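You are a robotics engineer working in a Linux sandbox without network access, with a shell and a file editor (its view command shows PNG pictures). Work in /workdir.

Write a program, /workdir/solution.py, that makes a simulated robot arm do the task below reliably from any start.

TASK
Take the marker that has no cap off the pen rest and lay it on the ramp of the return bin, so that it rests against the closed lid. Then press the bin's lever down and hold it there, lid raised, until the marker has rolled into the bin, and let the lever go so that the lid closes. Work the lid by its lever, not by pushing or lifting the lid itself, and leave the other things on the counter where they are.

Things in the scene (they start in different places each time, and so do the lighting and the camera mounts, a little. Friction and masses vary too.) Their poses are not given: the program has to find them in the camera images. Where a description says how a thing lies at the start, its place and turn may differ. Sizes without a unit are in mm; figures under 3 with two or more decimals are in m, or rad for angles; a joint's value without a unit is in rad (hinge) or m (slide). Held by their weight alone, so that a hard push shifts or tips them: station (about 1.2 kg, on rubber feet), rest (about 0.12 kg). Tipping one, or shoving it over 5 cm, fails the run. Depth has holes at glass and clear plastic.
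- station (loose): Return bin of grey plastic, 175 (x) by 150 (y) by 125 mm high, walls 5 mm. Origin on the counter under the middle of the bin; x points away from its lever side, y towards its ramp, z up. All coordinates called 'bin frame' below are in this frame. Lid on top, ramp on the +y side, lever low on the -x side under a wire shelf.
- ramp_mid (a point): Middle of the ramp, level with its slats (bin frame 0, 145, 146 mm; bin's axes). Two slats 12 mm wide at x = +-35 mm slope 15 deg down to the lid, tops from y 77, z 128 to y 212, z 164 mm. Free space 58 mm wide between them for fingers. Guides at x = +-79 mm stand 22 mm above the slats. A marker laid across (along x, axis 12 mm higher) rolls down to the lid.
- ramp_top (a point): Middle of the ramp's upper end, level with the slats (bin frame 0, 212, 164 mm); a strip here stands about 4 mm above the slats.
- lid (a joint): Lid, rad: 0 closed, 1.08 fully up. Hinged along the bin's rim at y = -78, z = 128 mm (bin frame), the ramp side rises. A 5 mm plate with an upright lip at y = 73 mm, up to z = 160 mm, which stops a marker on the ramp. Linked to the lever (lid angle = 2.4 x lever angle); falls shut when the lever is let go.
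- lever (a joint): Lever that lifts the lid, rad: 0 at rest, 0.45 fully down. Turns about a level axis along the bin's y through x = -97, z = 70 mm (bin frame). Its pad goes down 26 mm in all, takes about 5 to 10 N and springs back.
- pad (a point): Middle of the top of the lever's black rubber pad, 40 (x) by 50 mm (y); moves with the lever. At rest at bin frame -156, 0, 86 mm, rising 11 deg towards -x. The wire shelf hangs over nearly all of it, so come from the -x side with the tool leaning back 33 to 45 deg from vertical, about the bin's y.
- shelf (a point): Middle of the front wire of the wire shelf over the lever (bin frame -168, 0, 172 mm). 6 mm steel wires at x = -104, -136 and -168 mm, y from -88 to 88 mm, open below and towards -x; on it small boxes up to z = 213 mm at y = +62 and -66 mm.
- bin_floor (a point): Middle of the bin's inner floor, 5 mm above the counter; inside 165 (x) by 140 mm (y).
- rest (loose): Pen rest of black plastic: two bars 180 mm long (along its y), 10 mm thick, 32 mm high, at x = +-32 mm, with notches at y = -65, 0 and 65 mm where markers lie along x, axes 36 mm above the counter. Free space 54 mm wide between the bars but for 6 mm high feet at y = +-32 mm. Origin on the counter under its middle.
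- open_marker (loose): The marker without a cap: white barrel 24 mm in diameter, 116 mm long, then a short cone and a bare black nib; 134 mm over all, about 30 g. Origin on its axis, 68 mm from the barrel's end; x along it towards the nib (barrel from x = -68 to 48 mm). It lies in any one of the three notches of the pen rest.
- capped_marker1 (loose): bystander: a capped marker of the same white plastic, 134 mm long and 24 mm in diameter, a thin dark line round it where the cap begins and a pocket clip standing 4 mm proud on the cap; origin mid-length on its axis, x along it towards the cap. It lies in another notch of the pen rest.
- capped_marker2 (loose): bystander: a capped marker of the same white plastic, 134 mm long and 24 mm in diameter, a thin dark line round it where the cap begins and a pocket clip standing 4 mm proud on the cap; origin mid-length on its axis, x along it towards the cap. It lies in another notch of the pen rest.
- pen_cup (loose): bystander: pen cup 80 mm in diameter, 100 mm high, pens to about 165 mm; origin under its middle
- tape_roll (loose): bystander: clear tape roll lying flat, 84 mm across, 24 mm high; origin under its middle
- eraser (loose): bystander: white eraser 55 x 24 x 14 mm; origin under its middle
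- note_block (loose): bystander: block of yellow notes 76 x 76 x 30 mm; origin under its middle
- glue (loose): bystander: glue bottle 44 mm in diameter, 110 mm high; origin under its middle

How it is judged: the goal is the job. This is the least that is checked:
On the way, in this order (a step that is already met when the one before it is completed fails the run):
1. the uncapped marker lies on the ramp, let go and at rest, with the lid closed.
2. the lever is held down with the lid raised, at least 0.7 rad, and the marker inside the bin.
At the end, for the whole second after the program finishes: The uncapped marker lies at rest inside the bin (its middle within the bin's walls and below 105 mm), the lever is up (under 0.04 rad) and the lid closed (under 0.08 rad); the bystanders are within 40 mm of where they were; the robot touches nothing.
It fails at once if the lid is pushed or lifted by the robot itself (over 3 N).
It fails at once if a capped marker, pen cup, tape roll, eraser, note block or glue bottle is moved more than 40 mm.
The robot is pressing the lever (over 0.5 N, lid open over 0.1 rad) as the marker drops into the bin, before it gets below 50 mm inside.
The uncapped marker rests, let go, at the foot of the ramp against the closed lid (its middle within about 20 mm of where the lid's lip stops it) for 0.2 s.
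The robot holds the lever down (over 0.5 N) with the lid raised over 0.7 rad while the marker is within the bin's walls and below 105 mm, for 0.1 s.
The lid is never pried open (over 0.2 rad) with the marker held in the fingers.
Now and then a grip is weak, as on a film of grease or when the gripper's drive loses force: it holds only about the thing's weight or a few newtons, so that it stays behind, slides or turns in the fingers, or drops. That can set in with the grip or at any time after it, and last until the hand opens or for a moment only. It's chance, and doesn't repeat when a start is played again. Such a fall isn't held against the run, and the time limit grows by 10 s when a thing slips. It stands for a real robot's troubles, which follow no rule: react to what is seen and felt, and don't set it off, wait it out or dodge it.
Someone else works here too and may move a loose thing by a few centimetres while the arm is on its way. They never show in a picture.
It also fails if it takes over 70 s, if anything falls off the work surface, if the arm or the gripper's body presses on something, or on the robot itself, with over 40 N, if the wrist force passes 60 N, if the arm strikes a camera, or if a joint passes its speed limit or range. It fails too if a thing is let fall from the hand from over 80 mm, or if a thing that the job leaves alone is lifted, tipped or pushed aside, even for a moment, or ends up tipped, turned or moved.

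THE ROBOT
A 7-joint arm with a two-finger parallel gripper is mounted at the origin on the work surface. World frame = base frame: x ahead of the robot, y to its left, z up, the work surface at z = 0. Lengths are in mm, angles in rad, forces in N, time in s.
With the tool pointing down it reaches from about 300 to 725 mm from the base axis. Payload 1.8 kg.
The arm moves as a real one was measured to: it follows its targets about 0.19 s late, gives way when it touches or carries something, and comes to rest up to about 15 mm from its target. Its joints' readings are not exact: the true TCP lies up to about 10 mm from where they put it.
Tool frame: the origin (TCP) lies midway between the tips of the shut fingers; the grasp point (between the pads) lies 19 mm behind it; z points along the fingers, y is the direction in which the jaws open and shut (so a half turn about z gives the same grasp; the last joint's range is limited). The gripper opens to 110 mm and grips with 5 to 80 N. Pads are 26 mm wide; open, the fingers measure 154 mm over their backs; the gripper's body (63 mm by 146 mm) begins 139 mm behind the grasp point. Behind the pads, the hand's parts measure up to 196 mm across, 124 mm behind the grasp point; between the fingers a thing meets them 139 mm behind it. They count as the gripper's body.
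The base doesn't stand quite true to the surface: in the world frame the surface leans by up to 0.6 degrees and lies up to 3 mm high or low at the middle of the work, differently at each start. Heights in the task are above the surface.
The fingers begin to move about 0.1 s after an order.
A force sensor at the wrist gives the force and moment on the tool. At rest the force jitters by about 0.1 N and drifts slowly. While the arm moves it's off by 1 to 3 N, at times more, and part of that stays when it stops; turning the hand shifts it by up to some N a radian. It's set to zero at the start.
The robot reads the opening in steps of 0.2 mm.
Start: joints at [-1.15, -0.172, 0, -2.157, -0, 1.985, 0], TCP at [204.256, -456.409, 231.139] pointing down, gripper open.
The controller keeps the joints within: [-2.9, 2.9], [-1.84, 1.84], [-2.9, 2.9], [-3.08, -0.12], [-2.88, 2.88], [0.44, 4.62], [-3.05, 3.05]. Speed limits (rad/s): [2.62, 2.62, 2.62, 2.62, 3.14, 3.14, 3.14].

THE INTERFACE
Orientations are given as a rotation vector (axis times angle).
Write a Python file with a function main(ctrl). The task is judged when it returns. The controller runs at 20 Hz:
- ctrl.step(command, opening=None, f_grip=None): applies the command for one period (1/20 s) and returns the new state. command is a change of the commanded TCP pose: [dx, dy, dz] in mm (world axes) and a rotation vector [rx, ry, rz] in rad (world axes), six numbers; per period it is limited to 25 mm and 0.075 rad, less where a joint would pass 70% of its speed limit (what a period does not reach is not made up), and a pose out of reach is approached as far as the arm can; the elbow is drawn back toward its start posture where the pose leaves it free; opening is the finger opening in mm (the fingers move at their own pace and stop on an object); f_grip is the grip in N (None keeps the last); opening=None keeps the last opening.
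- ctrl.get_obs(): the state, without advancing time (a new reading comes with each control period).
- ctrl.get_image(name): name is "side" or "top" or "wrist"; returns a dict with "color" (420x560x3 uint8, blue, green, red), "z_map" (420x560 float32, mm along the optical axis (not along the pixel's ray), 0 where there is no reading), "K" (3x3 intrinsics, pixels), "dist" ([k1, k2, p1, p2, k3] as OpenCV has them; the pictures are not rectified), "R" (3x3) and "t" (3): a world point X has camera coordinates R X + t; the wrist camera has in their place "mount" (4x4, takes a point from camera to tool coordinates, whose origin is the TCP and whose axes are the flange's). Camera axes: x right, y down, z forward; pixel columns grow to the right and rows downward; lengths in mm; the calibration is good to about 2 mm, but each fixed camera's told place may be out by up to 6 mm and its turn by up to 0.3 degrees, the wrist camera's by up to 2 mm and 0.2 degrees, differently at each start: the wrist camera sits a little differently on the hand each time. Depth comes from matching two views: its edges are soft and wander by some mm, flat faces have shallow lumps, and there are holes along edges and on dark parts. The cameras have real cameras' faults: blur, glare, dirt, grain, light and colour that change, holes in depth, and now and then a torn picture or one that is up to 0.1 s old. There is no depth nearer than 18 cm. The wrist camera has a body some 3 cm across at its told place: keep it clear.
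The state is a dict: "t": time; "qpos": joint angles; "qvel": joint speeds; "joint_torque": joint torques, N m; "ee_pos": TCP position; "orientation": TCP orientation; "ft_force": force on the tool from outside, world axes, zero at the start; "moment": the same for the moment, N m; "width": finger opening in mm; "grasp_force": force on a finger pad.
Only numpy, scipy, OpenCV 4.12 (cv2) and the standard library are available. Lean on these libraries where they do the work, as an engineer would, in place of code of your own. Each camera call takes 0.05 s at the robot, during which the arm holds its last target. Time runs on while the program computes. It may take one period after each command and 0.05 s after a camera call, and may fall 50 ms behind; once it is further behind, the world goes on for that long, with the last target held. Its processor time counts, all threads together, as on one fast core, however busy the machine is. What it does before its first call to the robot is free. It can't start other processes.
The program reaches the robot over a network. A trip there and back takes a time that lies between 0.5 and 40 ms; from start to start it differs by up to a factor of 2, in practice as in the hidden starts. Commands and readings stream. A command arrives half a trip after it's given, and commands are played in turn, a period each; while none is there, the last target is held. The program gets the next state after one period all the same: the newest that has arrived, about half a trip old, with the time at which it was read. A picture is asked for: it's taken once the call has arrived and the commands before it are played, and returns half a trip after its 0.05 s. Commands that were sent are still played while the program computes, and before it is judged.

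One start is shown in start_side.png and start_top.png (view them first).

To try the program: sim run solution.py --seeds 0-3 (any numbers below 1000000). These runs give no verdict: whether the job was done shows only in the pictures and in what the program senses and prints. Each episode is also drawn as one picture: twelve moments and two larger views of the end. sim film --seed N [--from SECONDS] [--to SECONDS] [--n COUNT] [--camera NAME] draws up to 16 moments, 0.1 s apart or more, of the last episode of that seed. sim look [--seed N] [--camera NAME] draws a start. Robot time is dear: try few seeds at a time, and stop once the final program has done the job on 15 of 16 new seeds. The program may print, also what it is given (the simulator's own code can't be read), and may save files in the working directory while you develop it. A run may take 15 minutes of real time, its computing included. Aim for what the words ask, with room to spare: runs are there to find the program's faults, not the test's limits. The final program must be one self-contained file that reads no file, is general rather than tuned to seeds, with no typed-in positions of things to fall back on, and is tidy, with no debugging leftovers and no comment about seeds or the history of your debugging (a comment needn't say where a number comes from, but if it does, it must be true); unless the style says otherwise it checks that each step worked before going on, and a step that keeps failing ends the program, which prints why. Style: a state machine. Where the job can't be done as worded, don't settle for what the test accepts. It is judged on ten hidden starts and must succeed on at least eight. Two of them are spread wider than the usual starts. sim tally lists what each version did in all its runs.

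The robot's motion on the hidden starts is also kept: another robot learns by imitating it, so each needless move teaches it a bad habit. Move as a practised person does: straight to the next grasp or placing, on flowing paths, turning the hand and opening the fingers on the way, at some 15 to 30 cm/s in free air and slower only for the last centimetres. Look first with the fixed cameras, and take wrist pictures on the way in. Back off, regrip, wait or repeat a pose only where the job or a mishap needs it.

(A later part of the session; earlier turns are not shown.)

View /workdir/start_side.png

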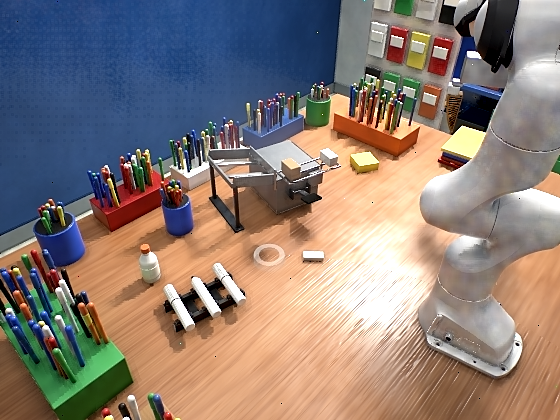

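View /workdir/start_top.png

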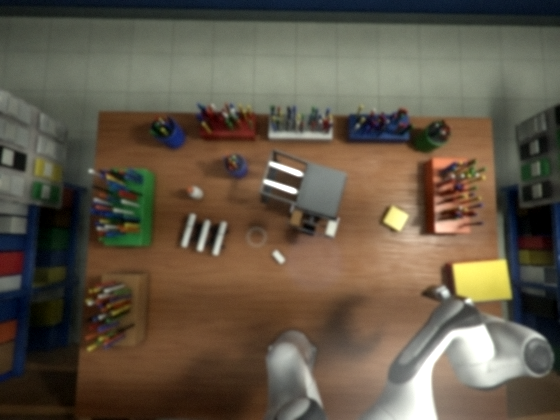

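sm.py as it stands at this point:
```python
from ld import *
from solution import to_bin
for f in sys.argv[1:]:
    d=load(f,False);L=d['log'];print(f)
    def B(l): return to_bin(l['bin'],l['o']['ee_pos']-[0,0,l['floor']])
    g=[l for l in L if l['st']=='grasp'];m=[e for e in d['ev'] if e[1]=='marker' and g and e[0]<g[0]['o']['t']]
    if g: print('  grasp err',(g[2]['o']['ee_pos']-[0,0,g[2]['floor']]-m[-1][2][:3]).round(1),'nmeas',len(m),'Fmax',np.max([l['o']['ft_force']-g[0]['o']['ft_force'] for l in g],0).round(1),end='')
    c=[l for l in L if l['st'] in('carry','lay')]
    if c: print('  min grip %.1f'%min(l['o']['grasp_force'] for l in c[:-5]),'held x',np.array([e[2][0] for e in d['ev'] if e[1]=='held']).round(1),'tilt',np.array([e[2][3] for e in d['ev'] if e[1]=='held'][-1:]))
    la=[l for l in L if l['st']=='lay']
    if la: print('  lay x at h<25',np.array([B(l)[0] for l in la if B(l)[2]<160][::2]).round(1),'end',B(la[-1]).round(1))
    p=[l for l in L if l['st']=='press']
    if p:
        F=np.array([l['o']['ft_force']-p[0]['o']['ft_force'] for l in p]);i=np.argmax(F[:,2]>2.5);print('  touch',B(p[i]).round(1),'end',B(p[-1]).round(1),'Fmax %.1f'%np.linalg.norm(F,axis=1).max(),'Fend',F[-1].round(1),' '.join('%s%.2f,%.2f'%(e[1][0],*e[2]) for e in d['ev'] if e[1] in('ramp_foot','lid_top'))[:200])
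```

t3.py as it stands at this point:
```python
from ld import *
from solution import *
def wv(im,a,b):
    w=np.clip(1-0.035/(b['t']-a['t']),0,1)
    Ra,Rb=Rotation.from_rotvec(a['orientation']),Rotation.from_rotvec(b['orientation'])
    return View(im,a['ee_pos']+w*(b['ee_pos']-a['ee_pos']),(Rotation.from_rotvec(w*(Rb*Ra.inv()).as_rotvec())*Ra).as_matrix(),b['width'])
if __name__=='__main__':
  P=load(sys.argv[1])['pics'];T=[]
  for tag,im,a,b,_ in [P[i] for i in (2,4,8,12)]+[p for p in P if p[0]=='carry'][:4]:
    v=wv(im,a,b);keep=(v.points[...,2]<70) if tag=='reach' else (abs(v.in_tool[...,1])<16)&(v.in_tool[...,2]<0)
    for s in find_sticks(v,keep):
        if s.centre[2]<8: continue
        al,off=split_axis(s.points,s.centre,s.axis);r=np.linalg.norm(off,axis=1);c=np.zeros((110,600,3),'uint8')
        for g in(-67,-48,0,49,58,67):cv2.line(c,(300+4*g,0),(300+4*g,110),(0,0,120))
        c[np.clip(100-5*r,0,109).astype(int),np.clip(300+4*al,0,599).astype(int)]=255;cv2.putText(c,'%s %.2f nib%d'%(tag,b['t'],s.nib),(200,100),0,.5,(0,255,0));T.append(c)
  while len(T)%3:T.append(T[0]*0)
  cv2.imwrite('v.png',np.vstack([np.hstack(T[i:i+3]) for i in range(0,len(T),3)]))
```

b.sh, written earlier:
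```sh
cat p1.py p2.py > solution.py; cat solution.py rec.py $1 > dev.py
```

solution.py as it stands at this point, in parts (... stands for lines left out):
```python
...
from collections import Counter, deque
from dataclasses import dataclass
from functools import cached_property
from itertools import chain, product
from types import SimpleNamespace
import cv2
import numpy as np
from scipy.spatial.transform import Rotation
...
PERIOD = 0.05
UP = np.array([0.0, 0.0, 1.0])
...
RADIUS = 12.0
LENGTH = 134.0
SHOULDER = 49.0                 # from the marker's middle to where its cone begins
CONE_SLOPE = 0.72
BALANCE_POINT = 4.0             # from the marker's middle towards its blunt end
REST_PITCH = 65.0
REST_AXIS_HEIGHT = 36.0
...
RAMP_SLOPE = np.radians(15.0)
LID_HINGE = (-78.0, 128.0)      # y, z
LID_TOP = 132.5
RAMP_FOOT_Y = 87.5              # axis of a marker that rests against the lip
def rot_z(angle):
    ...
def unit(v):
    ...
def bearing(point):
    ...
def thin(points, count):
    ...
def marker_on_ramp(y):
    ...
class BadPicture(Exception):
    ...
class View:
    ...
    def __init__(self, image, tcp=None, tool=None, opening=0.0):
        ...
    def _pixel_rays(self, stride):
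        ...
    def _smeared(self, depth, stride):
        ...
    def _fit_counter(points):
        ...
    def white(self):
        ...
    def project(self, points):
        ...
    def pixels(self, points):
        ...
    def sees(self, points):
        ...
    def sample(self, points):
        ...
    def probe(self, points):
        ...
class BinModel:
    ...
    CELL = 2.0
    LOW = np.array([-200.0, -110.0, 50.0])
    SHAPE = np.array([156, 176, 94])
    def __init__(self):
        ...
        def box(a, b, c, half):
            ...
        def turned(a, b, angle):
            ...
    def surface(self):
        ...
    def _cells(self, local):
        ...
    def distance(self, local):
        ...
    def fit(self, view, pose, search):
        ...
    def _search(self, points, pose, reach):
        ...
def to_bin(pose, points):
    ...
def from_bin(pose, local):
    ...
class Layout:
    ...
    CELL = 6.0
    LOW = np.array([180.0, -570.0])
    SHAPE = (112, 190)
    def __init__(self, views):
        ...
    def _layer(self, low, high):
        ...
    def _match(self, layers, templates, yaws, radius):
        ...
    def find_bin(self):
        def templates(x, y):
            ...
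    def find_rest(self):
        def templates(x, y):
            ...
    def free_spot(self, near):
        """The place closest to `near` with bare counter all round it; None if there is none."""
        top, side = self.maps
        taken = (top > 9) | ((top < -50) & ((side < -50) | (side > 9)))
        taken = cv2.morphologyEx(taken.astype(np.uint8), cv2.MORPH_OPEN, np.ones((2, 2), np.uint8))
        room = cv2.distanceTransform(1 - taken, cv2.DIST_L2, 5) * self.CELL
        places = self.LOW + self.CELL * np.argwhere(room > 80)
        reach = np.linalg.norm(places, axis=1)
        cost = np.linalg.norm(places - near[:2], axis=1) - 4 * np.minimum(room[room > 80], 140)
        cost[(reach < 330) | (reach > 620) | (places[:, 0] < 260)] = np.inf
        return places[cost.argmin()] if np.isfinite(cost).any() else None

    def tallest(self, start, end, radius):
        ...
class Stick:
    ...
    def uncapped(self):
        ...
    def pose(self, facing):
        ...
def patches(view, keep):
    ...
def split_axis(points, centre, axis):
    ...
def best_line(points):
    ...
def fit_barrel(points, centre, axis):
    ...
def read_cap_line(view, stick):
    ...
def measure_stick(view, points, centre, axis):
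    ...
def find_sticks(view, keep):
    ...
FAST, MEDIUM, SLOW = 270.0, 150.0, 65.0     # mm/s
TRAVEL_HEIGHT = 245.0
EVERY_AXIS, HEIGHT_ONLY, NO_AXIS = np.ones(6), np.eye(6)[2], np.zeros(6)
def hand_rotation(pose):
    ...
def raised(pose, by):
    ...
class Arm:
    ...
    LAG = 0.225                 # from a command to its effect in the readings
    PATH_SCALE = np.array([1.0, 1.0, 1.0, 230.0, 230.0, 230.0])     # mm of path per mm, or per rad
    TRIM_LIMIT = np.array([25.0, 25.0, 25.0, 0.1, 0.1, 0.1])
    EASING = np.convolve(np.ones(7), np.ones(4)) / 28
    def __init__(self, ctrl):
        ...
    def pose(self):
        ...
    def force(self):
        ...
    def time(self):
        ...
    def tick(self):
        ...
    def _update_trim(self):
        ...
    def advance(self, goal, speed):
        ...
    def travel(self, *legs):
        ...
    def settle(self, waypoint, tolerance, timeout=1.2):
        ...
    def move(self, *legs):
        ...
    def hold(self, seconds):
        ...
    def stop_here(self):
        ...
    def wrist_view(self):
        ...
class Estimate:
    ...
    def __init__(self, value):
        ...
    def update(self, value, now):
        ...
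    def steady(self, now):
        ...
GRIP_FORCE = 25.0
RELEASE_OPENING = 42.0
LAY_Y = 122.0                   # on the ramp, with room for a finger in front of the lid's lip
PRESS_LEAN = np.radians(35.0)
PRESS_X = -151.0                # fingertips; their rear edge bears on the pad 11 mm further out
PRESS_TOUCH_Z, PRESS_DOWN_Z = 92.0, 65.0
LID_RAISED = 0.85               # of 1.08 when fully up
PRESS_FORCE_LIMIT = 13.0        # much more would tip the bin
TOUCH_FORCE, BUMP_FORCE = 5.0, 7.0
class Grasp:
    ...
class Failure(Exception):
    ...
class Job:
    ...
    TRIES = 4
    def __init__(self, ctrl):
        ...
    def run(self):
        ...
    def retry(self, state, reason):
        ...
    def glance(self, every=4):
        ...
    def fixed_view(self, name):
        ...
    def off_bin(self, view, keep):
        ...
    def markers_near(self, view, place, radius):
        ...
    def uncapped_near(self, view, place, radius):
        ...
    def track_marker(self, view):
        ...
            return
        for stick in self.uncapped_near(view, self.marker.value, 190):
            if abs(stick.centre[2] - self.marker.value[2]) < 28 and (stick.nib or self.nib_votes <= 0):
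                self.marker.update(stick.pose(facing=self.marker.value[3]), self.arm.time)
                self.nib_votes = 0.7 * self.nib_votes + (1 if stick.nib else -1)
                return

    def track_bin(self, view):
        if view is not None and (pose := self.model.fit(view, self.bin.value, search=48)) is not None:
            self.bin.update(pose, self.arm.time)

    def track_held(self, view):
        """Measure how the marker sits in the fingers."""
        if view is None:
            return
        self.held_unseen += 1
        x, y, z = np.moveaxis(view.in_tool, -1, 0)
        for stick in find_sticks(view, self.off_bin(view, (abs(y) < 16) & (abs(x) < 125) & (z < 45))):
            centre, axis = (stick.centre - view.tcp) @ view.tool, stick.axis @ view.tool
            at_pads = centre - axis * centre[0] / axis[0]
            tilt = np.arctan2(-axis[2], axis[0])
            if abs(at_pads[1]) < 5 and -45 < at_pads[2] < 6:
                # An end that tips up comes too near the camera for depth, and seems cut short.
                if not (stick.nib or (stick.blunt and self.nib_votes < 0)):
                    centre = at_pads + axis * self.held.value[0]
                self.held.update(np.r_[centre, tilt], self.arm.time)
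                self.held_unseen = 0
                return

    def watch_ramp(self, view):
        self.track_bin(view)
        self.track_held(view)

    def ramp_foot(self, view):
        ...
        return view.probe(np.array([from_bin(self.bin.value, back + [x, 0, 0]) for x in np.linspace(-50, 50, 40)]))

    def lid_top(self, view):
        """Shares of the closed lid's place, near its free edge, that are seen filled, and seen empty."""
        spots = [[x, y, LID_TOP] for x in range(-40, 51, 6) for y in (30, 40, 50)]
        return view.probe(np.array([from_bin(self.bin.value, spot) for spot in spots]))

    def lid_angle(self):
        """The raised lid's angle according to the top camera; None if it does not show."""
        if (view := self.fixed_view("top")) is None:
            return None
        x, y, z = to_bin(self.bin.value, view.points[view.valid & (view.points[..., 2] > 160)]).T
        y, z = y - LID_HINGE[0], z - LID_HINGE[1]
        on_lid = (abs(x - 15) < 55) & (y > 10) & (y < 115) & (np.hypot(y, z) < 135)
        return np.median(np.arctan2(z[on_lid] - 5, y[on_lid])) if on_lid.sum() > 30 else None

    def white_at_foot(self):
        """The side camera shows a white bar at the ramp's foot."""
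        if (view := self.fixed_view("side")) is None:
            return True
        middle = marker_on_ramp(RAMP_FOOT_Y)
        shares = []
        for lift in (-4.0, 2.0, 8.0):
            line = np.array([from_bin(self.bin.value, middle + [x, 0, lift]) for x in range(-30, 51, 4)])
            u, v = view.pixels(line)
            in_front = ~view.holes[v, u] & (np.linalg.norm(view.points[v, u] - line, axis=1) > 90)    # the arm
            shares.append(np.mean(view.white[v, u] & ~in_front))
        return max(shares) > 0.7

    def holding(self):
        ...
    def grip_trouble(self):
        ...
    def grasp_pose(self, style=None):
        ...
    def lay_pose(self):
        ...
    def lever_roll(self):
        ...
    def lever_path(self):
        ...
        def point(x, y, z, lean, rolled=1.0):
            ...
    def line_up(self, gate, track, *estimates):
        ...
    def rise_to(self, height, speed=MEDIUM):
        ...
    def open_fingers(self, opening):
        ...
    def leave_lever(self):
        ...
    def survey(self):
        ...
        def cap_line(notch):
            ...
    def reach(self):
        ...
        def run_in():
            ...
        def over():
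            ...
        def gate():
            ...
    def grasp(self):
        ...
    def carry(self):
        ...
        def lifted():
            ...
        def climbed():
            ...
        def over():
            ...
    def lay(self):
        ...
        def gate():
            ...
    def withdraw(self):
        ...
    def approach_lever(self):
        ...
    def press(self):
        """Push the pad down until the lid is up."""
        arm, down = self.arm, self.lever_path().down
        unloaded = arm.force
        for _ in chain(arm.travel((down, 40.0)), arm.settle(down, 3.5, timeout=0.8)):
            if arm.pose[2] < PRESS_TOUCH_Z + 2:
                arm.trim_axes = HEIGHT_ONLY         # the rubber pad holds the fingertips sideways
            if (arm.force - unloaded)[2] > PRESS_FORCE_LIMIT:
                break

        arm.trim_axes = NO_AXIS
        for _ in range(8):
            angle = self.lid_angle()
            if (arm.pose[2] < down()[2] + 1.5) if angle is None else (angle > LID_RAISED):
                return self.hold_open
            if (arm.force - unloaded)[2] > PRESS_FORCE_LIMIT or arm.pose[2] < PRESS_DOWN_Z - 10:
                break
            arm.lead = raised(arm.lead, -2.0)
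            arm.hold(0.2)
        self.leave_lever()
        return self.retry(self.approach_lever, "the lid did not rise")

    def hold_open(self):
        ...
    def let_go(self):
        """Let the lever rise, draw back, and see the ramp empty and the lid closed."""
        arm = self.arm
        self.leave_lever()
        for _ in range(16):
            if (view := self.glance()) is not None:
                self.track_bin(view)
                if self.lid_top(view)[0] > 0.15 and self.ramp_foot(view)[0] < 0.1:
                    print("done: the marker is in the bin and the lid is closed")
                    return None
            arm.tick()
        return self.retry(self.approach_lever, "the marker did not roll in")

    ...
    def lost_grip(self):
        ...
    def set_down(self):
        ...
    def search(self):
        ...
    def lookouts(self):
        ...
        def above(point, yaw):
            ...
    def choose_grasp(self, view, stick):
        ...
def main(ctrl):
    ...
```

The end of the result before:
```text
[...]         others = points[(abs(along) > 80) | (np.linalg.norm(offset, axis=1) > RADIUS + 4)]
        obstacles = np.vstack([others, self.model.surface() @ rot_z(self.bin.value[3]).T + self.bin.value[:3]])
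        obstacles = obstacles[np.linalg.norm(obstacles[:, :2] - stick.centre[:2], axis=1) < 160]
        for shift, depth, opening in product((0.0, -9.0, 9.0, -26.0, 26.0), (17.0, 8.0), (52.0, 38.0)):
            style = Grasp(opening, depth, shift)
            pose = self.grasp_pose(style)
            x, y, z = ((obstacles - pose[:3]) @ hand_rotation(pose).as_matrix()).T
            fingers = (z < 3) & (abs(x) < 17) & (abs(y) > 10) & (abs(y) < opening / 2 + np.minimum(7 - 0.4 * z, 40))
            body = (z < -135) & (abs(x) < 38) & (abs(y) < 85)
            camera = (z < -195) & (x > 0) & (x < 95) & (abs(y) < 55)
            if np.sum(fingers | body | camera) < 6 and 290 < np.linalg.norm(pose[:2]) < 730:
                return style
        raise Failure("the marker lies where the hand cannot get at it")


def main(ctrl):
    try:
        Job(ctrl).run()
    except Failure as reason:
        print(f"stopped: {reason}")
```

```bash
cd /workdir; sed -i 's|"""The place closest to `near` with bare counter all round it; None if there is none."""|"""A place not far from `near` with bare counter all round it; None if there is none."""|' p1.py; sh b.sh; sim run solution.py --seeds 100-115
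```

```text
seed 100: ran (19.67 s, 0.23 s of it while the program computed)
  peaks (forces smoothed over 0.04 s; joint_speed as a share of its limit): {'wrist_N': 9.38, 'joint_speed': 0.45}
  printed:
    done: the marker is in the bin and the lid is closed
seed 101: ran (20.57 s, 0.22 s of it while the program computed)
  peaks (forces smoothed over 0.04 s; joint_speed as a share of its limit): {'wrist_N': 11.0, 'joint_speed': 0.36}
  printed:
    done: the marker is in the bin and the lid is closed
seed 102: ran (19.53 s, 0.21 s of it while the program computed)
  peaks (forces smoothed over 0.04 s; joint_speed as a share of its limit): {'wrist_N': 11.44, 'joint_speed': 0.37}; upsets: ['station was moved 26 mm at 8.7 s']
  printed:
    done: the marker is in the bin and the lid is closed
seed 103: ran (20.57 s, 0.19 s of it while the program computed)
  peaks (forces smoothed over 0.04 s; joint_speed as a share of its limit): {'wrist_N': 10.68, 'joint_speed': 0.32}; upsets: ['station was moved 18 mm at 9.0 s']
  printed:
    10.6 s: the marker is not in line with the ramp
    done: the marker is in the bin and the lid is closed
seed 104: ran (19.46 s, 0.21 s of it while the program computed)
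  peaks (forces smoothed over 0.04 s; joint_speed as a share of its limit): {'wrist_N': 9.79, 'joint_speed': 0.45}
  printed:
    done: the marker is in the bin and the lid is closed
seed 105: ran (21.3 s, 0.57 s of it while the program computed)
  peaks (forces smoothed over 0.04 s; joint_speed as a share of its limit): {'wrist_N': 10.22, 'joint_speed': 0.39}; upsets: ['station was moved 29 mm at 9.6 s']
  printed:
    11.2 s: the marker is not in line with the ramp
    done: the marker is in the bin and the lid is closed
seed 106: ran (19.13 s, 0.23 s of it while the program computed)
  peaks (forces smoothed over 0.04 s; joint_speed as a share of its limit): {'wrist_N': 10.11, 'joint_speed': 0.43}
  printed:
    done: the marker is in the bin and the lid is closed
seed 107: ran (18.67 s, 0.28 s of it while the program computed)
  peaks (forces smoothed over 0.04 s; joint_speed as a share of its limit): {'wrist_N': 9.83, 'joint_speed': 0.35}
  printed:
    done: the marker is in the bin and the lid is closed
seed 108: ran (21.57 s, 0.48 s of it while the program computed)
  peaks (forces smoothed over 0.04 s; joint_speed as a share of its limit): {'wrist_N': 7.97, 'joint_speed': 0.41}; upsets: ['station was moved 27 mm at 9.8 s']
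  printed:
    11.2 s: the marker is not in line with the ramp
    done: the marker is in the bin and the lid is closed
seed 109: ran (18.99 s, 0.46 s of it while the program computed)
  peaks (forces smoothed over 0.04 s; joint_speed as a share of its limit): {'wrist_N': 9.72, 'joint_speed': 0.46}
  printed:
    done: the marker is in the bin and the lid is closed
seed 110: ran (20.17 s, 0.49 s of it while the program computed)
  peaks (forces smoothed over 0.04 s; joint_speed as a share of its limit): {'wrist_N': 7.9, 'joint_speed': 0.51}
  printed:
    14.1 s: the bin has moved
    done: the marker is in the bin and the lid is closed
seed 111: ran (18.7 s, 0.4 s of it while the program computed)
  peaks (forces smoothed over 0.04 s; joint_speed as a share of its limit): {'wrist_N': 10.74, 'joint_speed': 0.32}
  printed:
    done: the marker is in the bin and the lid is closed
seed 112: ran (19.86 s, 0.17 s of it while the program computed)
  peaks (forces smoothed over 0.04 s; joint_speed as a share of its limit): {'wrist_N': 11.1, 'joint_speed': 0.41}
  printed:
    done: the marker is in the bin and the lid is closed
seed 113: ran (19.26 s, 0.16 s of it while the program computed)
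  peaks (forces smoothed over 0.04 s; joint_speed as a share of its limit): {'wrist_N': 12.55, 'joint_speed': 0.35}
  printed:
    done: the marker is in the bin and the lid is closed
seed 114: ran (21.81 s, 0.41 s of it while the program computed)
  peaks (forces smoothed over 0.04 s; joint_speed as a share of its limit): {'wrist_N': 17.69, 'joint_speed': 0.36}
  printed:
    done: the marker is in the bin and the lid is closed
seed 115: ran (18.77 s, 0.23 s of it while the program computed)
  peaks (forces smoothed over 0.04 s; joint_speed as a share of its limit): {'wrist_N': 12.23, 'joint_speed': 0.35}
  printed:
    done: the marker is in the bin and the lid is closed
seed 100 drawn, picture: /workdir/pics/film_52_100.png
seed 101 drawn, picture: /workdir/pics/film_52_101.png
seed 102 drawn, picture: /workdir/pics/film_52_102.png
seed 103 drawn, picture: /workdir/pics/film_52_103.png
seed 104 drawn, picture: /workdir/pics/film_52_104.png
seed 105 drawn, picture: /workdir/pics/film_52_105.png
seed 106 drawn, picture: /workdir/pics/film_52_106.png
seed 107 drawn, picture: /workdir/pics/film_52_107.png
seed 108 drawn, picture: /workdir/pics/film_52_108.png
seed 109 drawn, picture: /workdir/pics/film_52_109.png
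seed 110 drawn, picture: /workdir/pics/film_52_110.png
seed 111 drawn, picture: /workdir/pics/film_52_111.png
seed 112 drawn, picture: /workdir/pics/film_52_112.png
seed 113 drawn, picture: /workdir/pics/film_52_113.png
seed 114 drawn, picture: /workdir/pics/film_52_114.png
seed 115 drawn, picture: /workdir/pics/film_52_115.png
16 run
```

```bash
cd /workdir; python3 -c "
import cv2,numpy as np
T=[]
for s in range(100,116):
    im=cv2.imread('pics/film_52_%d.png'%s);w=cv2.resize(im[675:,:600],(280,210),interpolation=cv2.INTER_AREA);t=im[800:1010,770:1050]
    c=np.hstack([w,t]);cv2.putText(c,str(s),(3,205),0,.7,(0,255,0),2);T.append(c)
cv2.imwrite('v.png',np.vstack([np.hstack(T[i:i+4]) for i in range(0,16,4)]))"
mv data/r_* old/; sed -i 's/^CHECK=1/CHECK=0/' hook.py; sh b.sh hook.py; sim run dev.py --seeds 110,114; python3 sm.py data/r_*pkl
```

View /workdir/v.png

```text
seed 110: ran (19.52 s, 0.25 s of it while the program computed)
  peaks (forces smoothed over 0.04 s; joint_speed as a share of its limit): {'wrist_N': 9.38, 'joint_speed': 0.55}
  printed:
    ['lid 0.81 z68', 'lid 0.86 z66', 'white 0']
    done: the marker is in the bin and the lid is closed
    survey@0.0 reach@0.0 grasp@6.2 carry@6.5 lay@8.9 withdraw@11.3 approach_lever@12.1 press@14.7 hold_open@16.2 let_go@16.6 
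     /workdir/data/r_227056355.pkl bin [618.84 -78.42   0.34  -0.14] marker [404.77 350.95  35.74   0.12  -0.  ] held [  2.68   1.04 -18.41   0.04] q4min -2.95
seed 114: ran (20.21 s, 0.34 s of it while the program computed)
  peaks (forces smoothed over 0.04 s; joint_speed as a share of its limit): {'wrist_N': 11.63, 'joint_speed': 0.36}
  printed:
    ['lid None z68', 'lid None z67', 'white 0']
    done: the marker is in the bin and the lid is closed
    survey@0.0 reach@0.0 grasp@6.3 carry@6.6 lay@9.3 withdraw@11.7 approach_lever@12.5 press@15.3 hold_open@16.9 let_go@17.3 
     /workdir/data/r_227058870.pkl bin [ 640.6  -237.82    1.     -0.07] marker [446.4  341.43  35.96   0.01  -0.  ] held [  2.47   0.37 -18.12   0.02] q4min -2.60
seed 110 drawn, picture: /workdir/pics/film_54_110.png
seed 114 drawn, picture: /workdir/pics/film_54_114.png
2 run
data/r_227056355.pkl
  grasp err [ -0.3   1.2 -15.6] nmeas 11 Fmax [0.2 0.1 7.3]  min grip 25.0 held x [3.  3.  3.2 2.9 2.9 2.8 2.6 2.8 2.5 2.9 2.9 2.6] tilt [0.04]
  lay x at h<25 [-1.2 -0.5  0.3  0.5  0.3 -0.1 -0.   0.2  0.4] end [  0.4 122.8 133.7]
  touch [-149.    -2.5   94.7] end [-150.    -1.7   66.3] Fmax 10.0 Fend [-1.5 -0.4  4.1] r0.47,0.00 l0.50,0.00 r0.00,0.00
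data/r_227058870.pkl
  grasp err [  0.8   0.1 -15.2] nmeas 11 Fmax [0.  0.  6.5]  min grip 25.0 held x [2.5 2.3 2.3 2.7 2.8 2.8 2.8 2.3 2.4 2.8 2.4 2.5] tilt [0.02]
  lay x at h<25 [-4.2 -2.8 -0.3  0.9  1.   0.2  0.2  0.2  0.3  0.3] end [  0.3 122.7 133.9]
  touch [-151.1   -0.9   95.9] end [-150.7   -1.2   66.2] Fmax 11.6 Fend [-4.7 -0.1  8.2] r0.47,0.00 l0.94,0.00 r0.00,0.20
```

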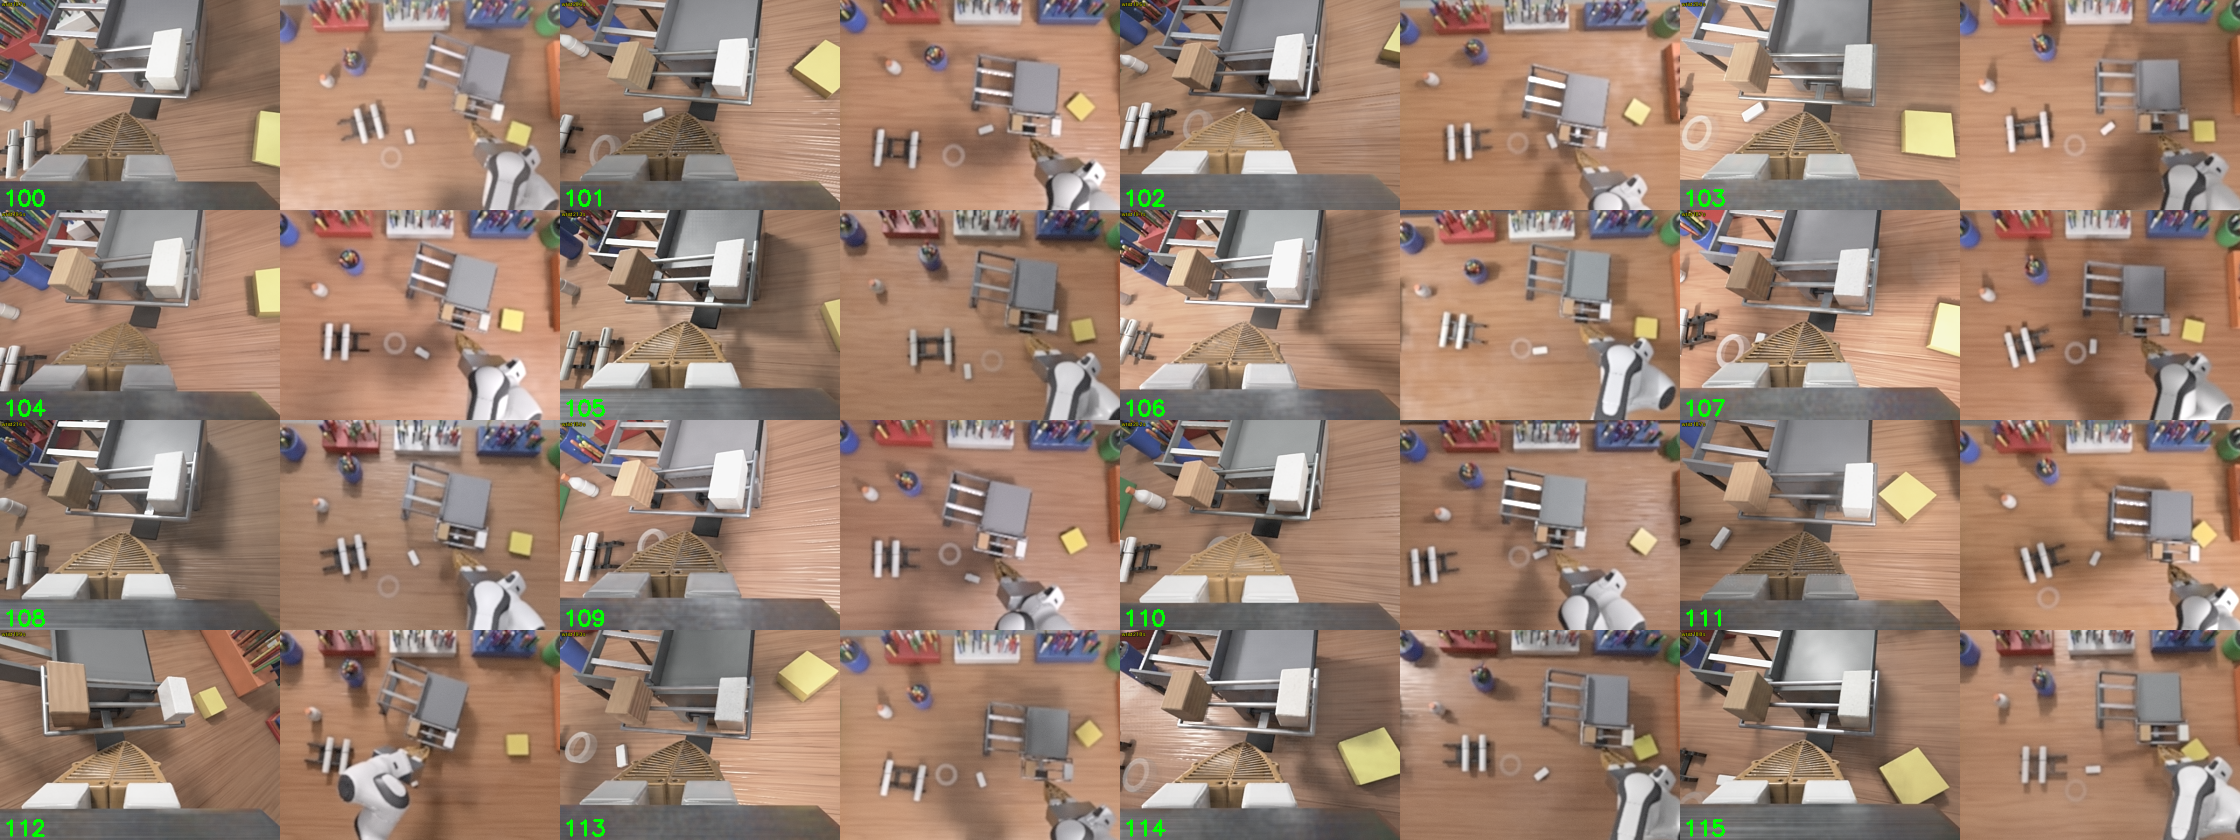

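```bash
cd /workdir; cat > t8.py <<'E'
from t3 import *
def ang(view,bn,mask):
    x, y, z = to_bin(bn, view.points[mask & (view.points[..., 2] > 160)]).T
    y, z = y +78, z - 128
    on = (abs(x - 15) < 55) & (y > 10) & (y < 115) & (np.hypot(y, z) < 135)
    return '%.2f(%d)'%(np.median(np.arctan2(z[on]-2.5, y[on])) if on.sum() else 0,on.sum())
for f in sorted(glob.glob('data/r_*pkl')+glob.glob('old/r_22[67]*pkl')+glob.glob('old/r_2257*pkl')):
    P=load(f)['pics'];o=[]
    for tag,im,a,b,bn in P:
        if tag in('press','hold_open') and 'R' in im:
            v=View(im);o.append('%s z%.0f %s %s'%('side' if im['K'][0,0]>400 else 'top',b['ee_pos'][2],ang(v,bn,v.valid),ang(v,bn,~v.holes)))
    print(' | '.join(o[:5]))
E
python3 t8.py
```

```text
top z68 0.83(268) 0.84(295) | top z67 0.88(202) 0.89(225) | side z67 0.94(6) 0.86(189)
top z66 1.06(5) 1.24(18) | top z66 1.26(6) 1.26(26) | side z66 1.04(396) 1.04(414)
side z103 0.00(0) 0.00(0) | top z69 0.78(173) 0.79(205) | top z65 0.99(8) 1.03(82) | side z65 0.93(119) 0.92(273) | top z65 1.05(7) 1.04(60)
side z107 0.00(0) 1.04(1) | top z70 0.87(208) 0.88(238) | top z67 1.03(93) 1.05(144) | side z67 0.85(11) 0.89(125) | top z66 1.06(53) 1.08(100)
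side z105 0.00(0) 0.00(0) | top z69 0.89(317) 0.89(339) | side z67 0.88(5) 0.87(164) | top z64 1.16(22) 1.18(112)
side z108 0.00(0) 0.00(0) | top z73 0.91(383) 0.92(398) | side z72 1.13(1) 0.86(79) | top z70 1.08(219) 1.08(261)
side z102 0.00(0) 0.00(0) | top z68 0.72(162) 0.73(215) | top z65 1.08(6) 0.90(33) | side z65 0.93(187) 0.92(282) | top z65 1.09(9) 1.05(54)
side z106 0.00(0) 0.43(5) | top z69 0.90(156) 0.91(208) | side z68 0.97(82) 0.96(271) | top z67 1.06(41) 1.08(107)
top z75 0.87(336) 0.87(356) | top z72 1.02(200) 1.03(222) | side z72 1.04(14) 1.04(110) | side z71 1.04(12) 1.07(63) | side z71 1.10(16) 1.04(152)
top z67 0.92(96) 0.96(159) | side z66 0.82(57) 0.86(200)
top z73 0.99(149) 1.00(212) | side z72 0.95(2) 0.88(168)
top z66 0.93(11) 0.93(66) | top z64 1.13(7) 1.15(16) | side z64 1.07(382) 1.07(419)
top z69 0.95(178) 0.95(225) | side z69 0.83(9) 0.82(133)
```

```bash
cd /workdir; python3 - <<'E'
s=open('p2.py').read()
def rep(a,b):
    global s
    assert a in s,a
    s=s.replace(a,b)
a=s.index("    def lid_angle");b=s.index("    def white_at_foot")
s=s[:a]+'''    def lid_angle(self):
        """The raised lid's angle, from above or, if it is too steep for that, from the side;
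        None if it does not show."""
        for name in ("top", "side"):
            if (view := self.fixed_view(name)) is None:
                continue
            x, y, z = to_bin(self.bin.value, view.points[~view.holes & (view.points[..., 2] > 160)]).T
            y, z = y - LID_HINGE[0], z - LID_HINGE[1]
            on_lid = (abs(x - 15) < 55) & (y > 10) & (y < 115) & (np.hypot(y, z) < 135)
            if on_lid.sum() > 30:
                return np.median(np.arctan2(z[on_lid] - 2.5, y[on_lid]))
        return None

'''+s[b:]
a=s.index("    def track_bin");b=s.index("    def track_held")
s=s[:a]+'''    def track_bin(self, view):
        def measure(picture):
            return picture and self.model.fit(picture, self.bin.value, search=48)

        pose = measure(view)
        if pose is not None and self.bin.steady(self.arm.time) and np.linalg.norm((pose - self.bin.value)[:2]) > 9:
            again = measure(self.glance(every=0))       # a late picture looks like a jump, too
            pose = pose if again is None else again
        if pose is not None:
            self.bin.update(pose, self.arm.time)

'''+s[b:]
rep('''        self.track_bin(view)
        self.track_held(view)
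''','''        self.track_held(view)
        self.track_bin(view)
''')
rep('''        self.track_held(view)
        self.track_bin(view)
''','''        self.track_bin(view)
        self.track_held(view)
''')
rep("or arm.pose[2] < PRESS_DOWN_Z - 10:","or arm.pose[2] < PRESS_DOWN_Z - 8:")
open('p2.py','w').write(s)
E
sh b.sh; awk 'length>120{print FILENAME": "FNR}' solution.py; sim run solution.py --seeds 200-215
```

```text
seed 200: ran (20.61 s, 0.33 s of it while the program computed)
  peaks (forces smoothed over 0.04 s; joint_speed as a share of its limit): {'wrist_N': 11.12, 'joint_speed': 0.35}
  printed:
    done: the marker is in the bin and the lid is closed
seed 201: ran (19.88 s, 0.35 s of it while the program computed)
  peaks (forces smoothed over 0.04 s; joint_speed as a share of its limit): {'wrist_N': 8.76, 'joint_speed': 0.37}
  printed:
    done: the marker is in the bin and the lid is closed
seed 202: ran (23.43 s, 0.36 s of it while the program computed)
  peaks (forces smoothed over 0.04 s; joint_speed as a share of its limit): {'wrist_N': 8.82, 'joint_speed': 0.39}
  printed:
    7.4 s: the marker has slipped
    done: the marker is in the bin and the lid is closed
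seed 203: ran (19.69 s, 0.35 s of it while the program computed)
  peaks (forces smoothed over 0.04 s; joint_speed as a share of its limit): {'wrist_N': 10.79, 'joint_speed': 0.4}; upsets: ['station was moved 23 mm at 10.5 s']
  printed:
    done: the marker is in the bin and the lid is closed
seed 204: ran (19.84 s, 0.36 s of it while the program computed)
  peaks (forces smoothed over 0.04 s; joint_speed as a share of its limit): {'wrist_N': 11.3, 'joint_speed': 0.36}
  printed:
    done: the marker is in the bin and the lid is closed
seed 205: ran (21.54 s, 0.41 s of it while the program computed)
  peaks (forces smoothed over 0.04 s; joint_speed as a share of its limit): {'wrist_N': 9.9, 'joint_speed': 0.4}; upsets: ['station was moved 21 mm at 10.0 s']
  printed:
    11.4 s: the marker is not in line with the ramp
    done: the marker is in the bin and the lid is closed
seed 206: ran (22.85 s, 0.34 s of it while the program computed)
  peaks (forces smoothed over 0.04 s; joint_speed as a share of its limit): {'wrist_N': 10.29, 'joint_speed': 0.45}; upsets: ['station was moved 22 mm at 11.0 s']
  printed:
    12.7 s: the marker is not in line with the ramp
    done: the marker is in the bin and the lid is closed
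seed 207: ran (19.97 s, 0.42 s of it while the program computed)
  peaks (forces smoothed over 0.04 s; joint_speed as a share of its limit): {'wrist_N': 11.2, 'joint_speed': 0.54}; upsets: ['station was moved 16 mm at 9.3 s']
  printed:
    done: the marker is in the bin and the lid is closed
seed 208: ran (20.13 s, 0.38 s of it while the program computed)
  peaks (forces smoothed over 0.04 s; joint_speed as a share of its limit): {'wrist_N': 10.85, 'joint_speed': 0.57}
  printed:
    done: the marker is in the bin and the lid is closed
seed 209: ran (19.02 s, 0.4 s of it while the program computed)
  peaks (forces smoothed over 0.04 s; joint_speed as a share of its limit): {'wrist_N': 10.86, 'joint_speed': 0.47}
  printed:
    done: the marker is in the bin and the lid is closed
seed 210: ran (21.62 s, 0.36 s of it while the program computed)
  peaks (forces smoothed over 0.04 s; joint_speed as a share of its limit): {'wrist_N': 10.05, 'joint_speed': 0.38}; upsets: ['station was moved 23 mm at 10.1 s']
  printed:
    11.5 s: the marker is not in line with the ramp
    done: the marker is in the bin and the lid is closed
seed 211: ran (22.1 s, 0.33 s of it while the program computed)
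  peaks (forces smoothed over 0.04 s; joint_speed as a share of its limit): {'wrist_N': 11.5, 'joint_speed': 0.39}; upsets: ['station was moved 22 mm at 10.4 s']
  printed:
    12.0 s: the marker is not in line with the ramp
    done: the marker is in the bin and the lid is closed
seed 212: ran (18.67 s, 0.38 s of it while the program computed)
  peaks (forces smoothed over 0.04 s; joint_speed as a share of its limit): {'wrist_N': 8.64, 'joint_speed': 0.35}
  printed:
    done: the marker is in the bin and the lid is closed
seed 213: ran (19.94 s, 0.41 s of it while the program computed)
  peaks (forces smoothed over 0.04 s; joint_speed as a share of its limit): {'wrist_N': 9.76, 'joint_speed': 0.4}
  printed:
    done: the marker is in the bin and the lid is closed
seed 214: ran (21.08 s, 0.33 s of it while the program computed)
  peaks (forces smoothed over 0.04 s; joint_speed as a share of its limit): {'wrist_N': 11.12, 'joint_speed': 0.32}; upsets: ['station was moved 24 mm at 9.7 s']
  printed:
    11.3 s: the marker is not in line with the ramp
    done: the marker is in the bin and the lid is closed
seed 215: ran (21.28 s, 0.52 s of it while the program computed)
  peaks (forces smoothed over 0.04 s; joint_speed as a share of its limit): {'wrist_N': 11.28, 'joint_speed': 0.34}; upsets: ['station was moved 25 mm at 10.0 s']
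  printed:
    11.3 s: the marker is not in line with the ramp
    done: the marker is in the bin and the lid is closed
seed 200 drawn, picture: /workdir/pics/film_70_200.png
seed 201 drawn, picture: /workdir/pics/film_70_201.png
seed 202 drawn, picture: /workdir/pics/film_70_202.png
seed 203 drawn, picture: /workdir/pics/film_70_203.png
seed 204 drawn, picture: /workdir/pics/film_70_204.png
seed 205 drawn, picture: /workdir/pics/film_70_205.png
seed 206 drawn, picture: /workdir/pics/film_70_206.png
seed 207 drawn, picture: /workdir/pics/film_70_207.png
seed 208 drawn, picture: /workdir/pics/film_70_208.png
seed 209 drawn, picture: /workdir/pics/film_70_209.png
seed 210 drawn, picture: /workdir/pics/film_70_210.png
seed 211 drawn, picture: /workdir/pics/film_70_211.png
seed 212 drawn, picture: /workdir/pics/film_70_212.png
seed 213 drawn, picture: /workdir/pics/film_70_213.png
seed 214 drawn, picture: /workdir/pics/film_70_214.png
seed 215 drawn, picture: /workdir/pics/film_70_215.png
16 run
```

```bash
cd /workdir; python3 -c "
import cv2,numpy as np
T=[]
for s in range(200,216):
    im=cv2.imread('pics/film_70_%d.png'%s);w=cv2.resize(im[675:,:600],(280,210),interpolation=cv2.INTER_AREA);t=im[800:1010,770:1050]
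    c=np.hstack([w,t]);cv2.putText(c,str(s),(3,205),0,.7,(0,255,0),2);T.append(c)
cv2.imwrite('v.png',np.vstack([np.hstack(T[i:i+4]) for i in range(0,16,4)]))"
f=$(sim film --seed 203 --from 9.8 --to 17.3 --n 16 --camera wrist | sed 's/picture: //'); cp $f z.png; sim tally; grep -nE "open\(|pickle|seed" solution.py
```

View /workdir/v.png

View /workdir/z.png

```text
versions 1-4: 14 runs
version 5, dev.py: 1 runs, on seeds 6; peak wrist force 10 N, highest fall 86 mm, largest shift of a thing to be left alone 1 mm
version 6, dev.py: 6 runs, on seeds 0-5; peak wrist force 12 N, highest fall 94 mm, largest shift of a thing to be left alone 7 mm
version 7, dev.py: 4 runs, on seeds 2,5,16-17; peak wrist force 12 N, highest fall 91 mm, largest shift of a thing to be left alone 1 mm
version 8, dev.py: 6 runs, on seeds 2,5,17-20; peak wrist force 11 N, highest fall 93 mm, largest shift of a thing to be left alone 2 mm
version 9, dev_behind.py: 1 runs, on seeds 21; peak wrist force 11 N, highest fall 76 mm, largest shift of a thing to be left alone 0 mm
version 10, dev_early.py: 1 runs, on seeds 22; peak wrist force 11 N, highest fall 87 mm, largest shift of a thing to be left alone 1 mm
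version 11, dev_mid.py: 1 runs, on seeds 23; peak wrist force 11 N, highest fall 144 mm, largest shift of a thing to be left alone 1 mm
version 12, dev_late.py: 1 runs, on seeds 24; peak wrist force 9 N, highest fall 59 mm, largest shift of a thing to be left alone 0 mm
version 13, dev_set.py: 1 runs, on seeds 25; peak wrist force 10 N, highest fall 92 mm, largest shift of a thing to be left alone 0 mm
version 14, solution.py: 16 runs, on seeds 100-115; peak wrist force 18 N, highest fall 98 mm, largest shift of a thing to be left alone 6 mm
version 15, dev.py: 2 runs, on seeds 110,114; peak wrist force 12 N, highest fall 92 mm, largest shift of a thing to be left alone 0 mm
version 16, solution.py as it stands: 16 runs, on seeds 200-215; peak wrist force 12 N, highest fall 93 mm, largest shift of a thing to be left alone 6 mm
1104:    def hold_open(self):
```

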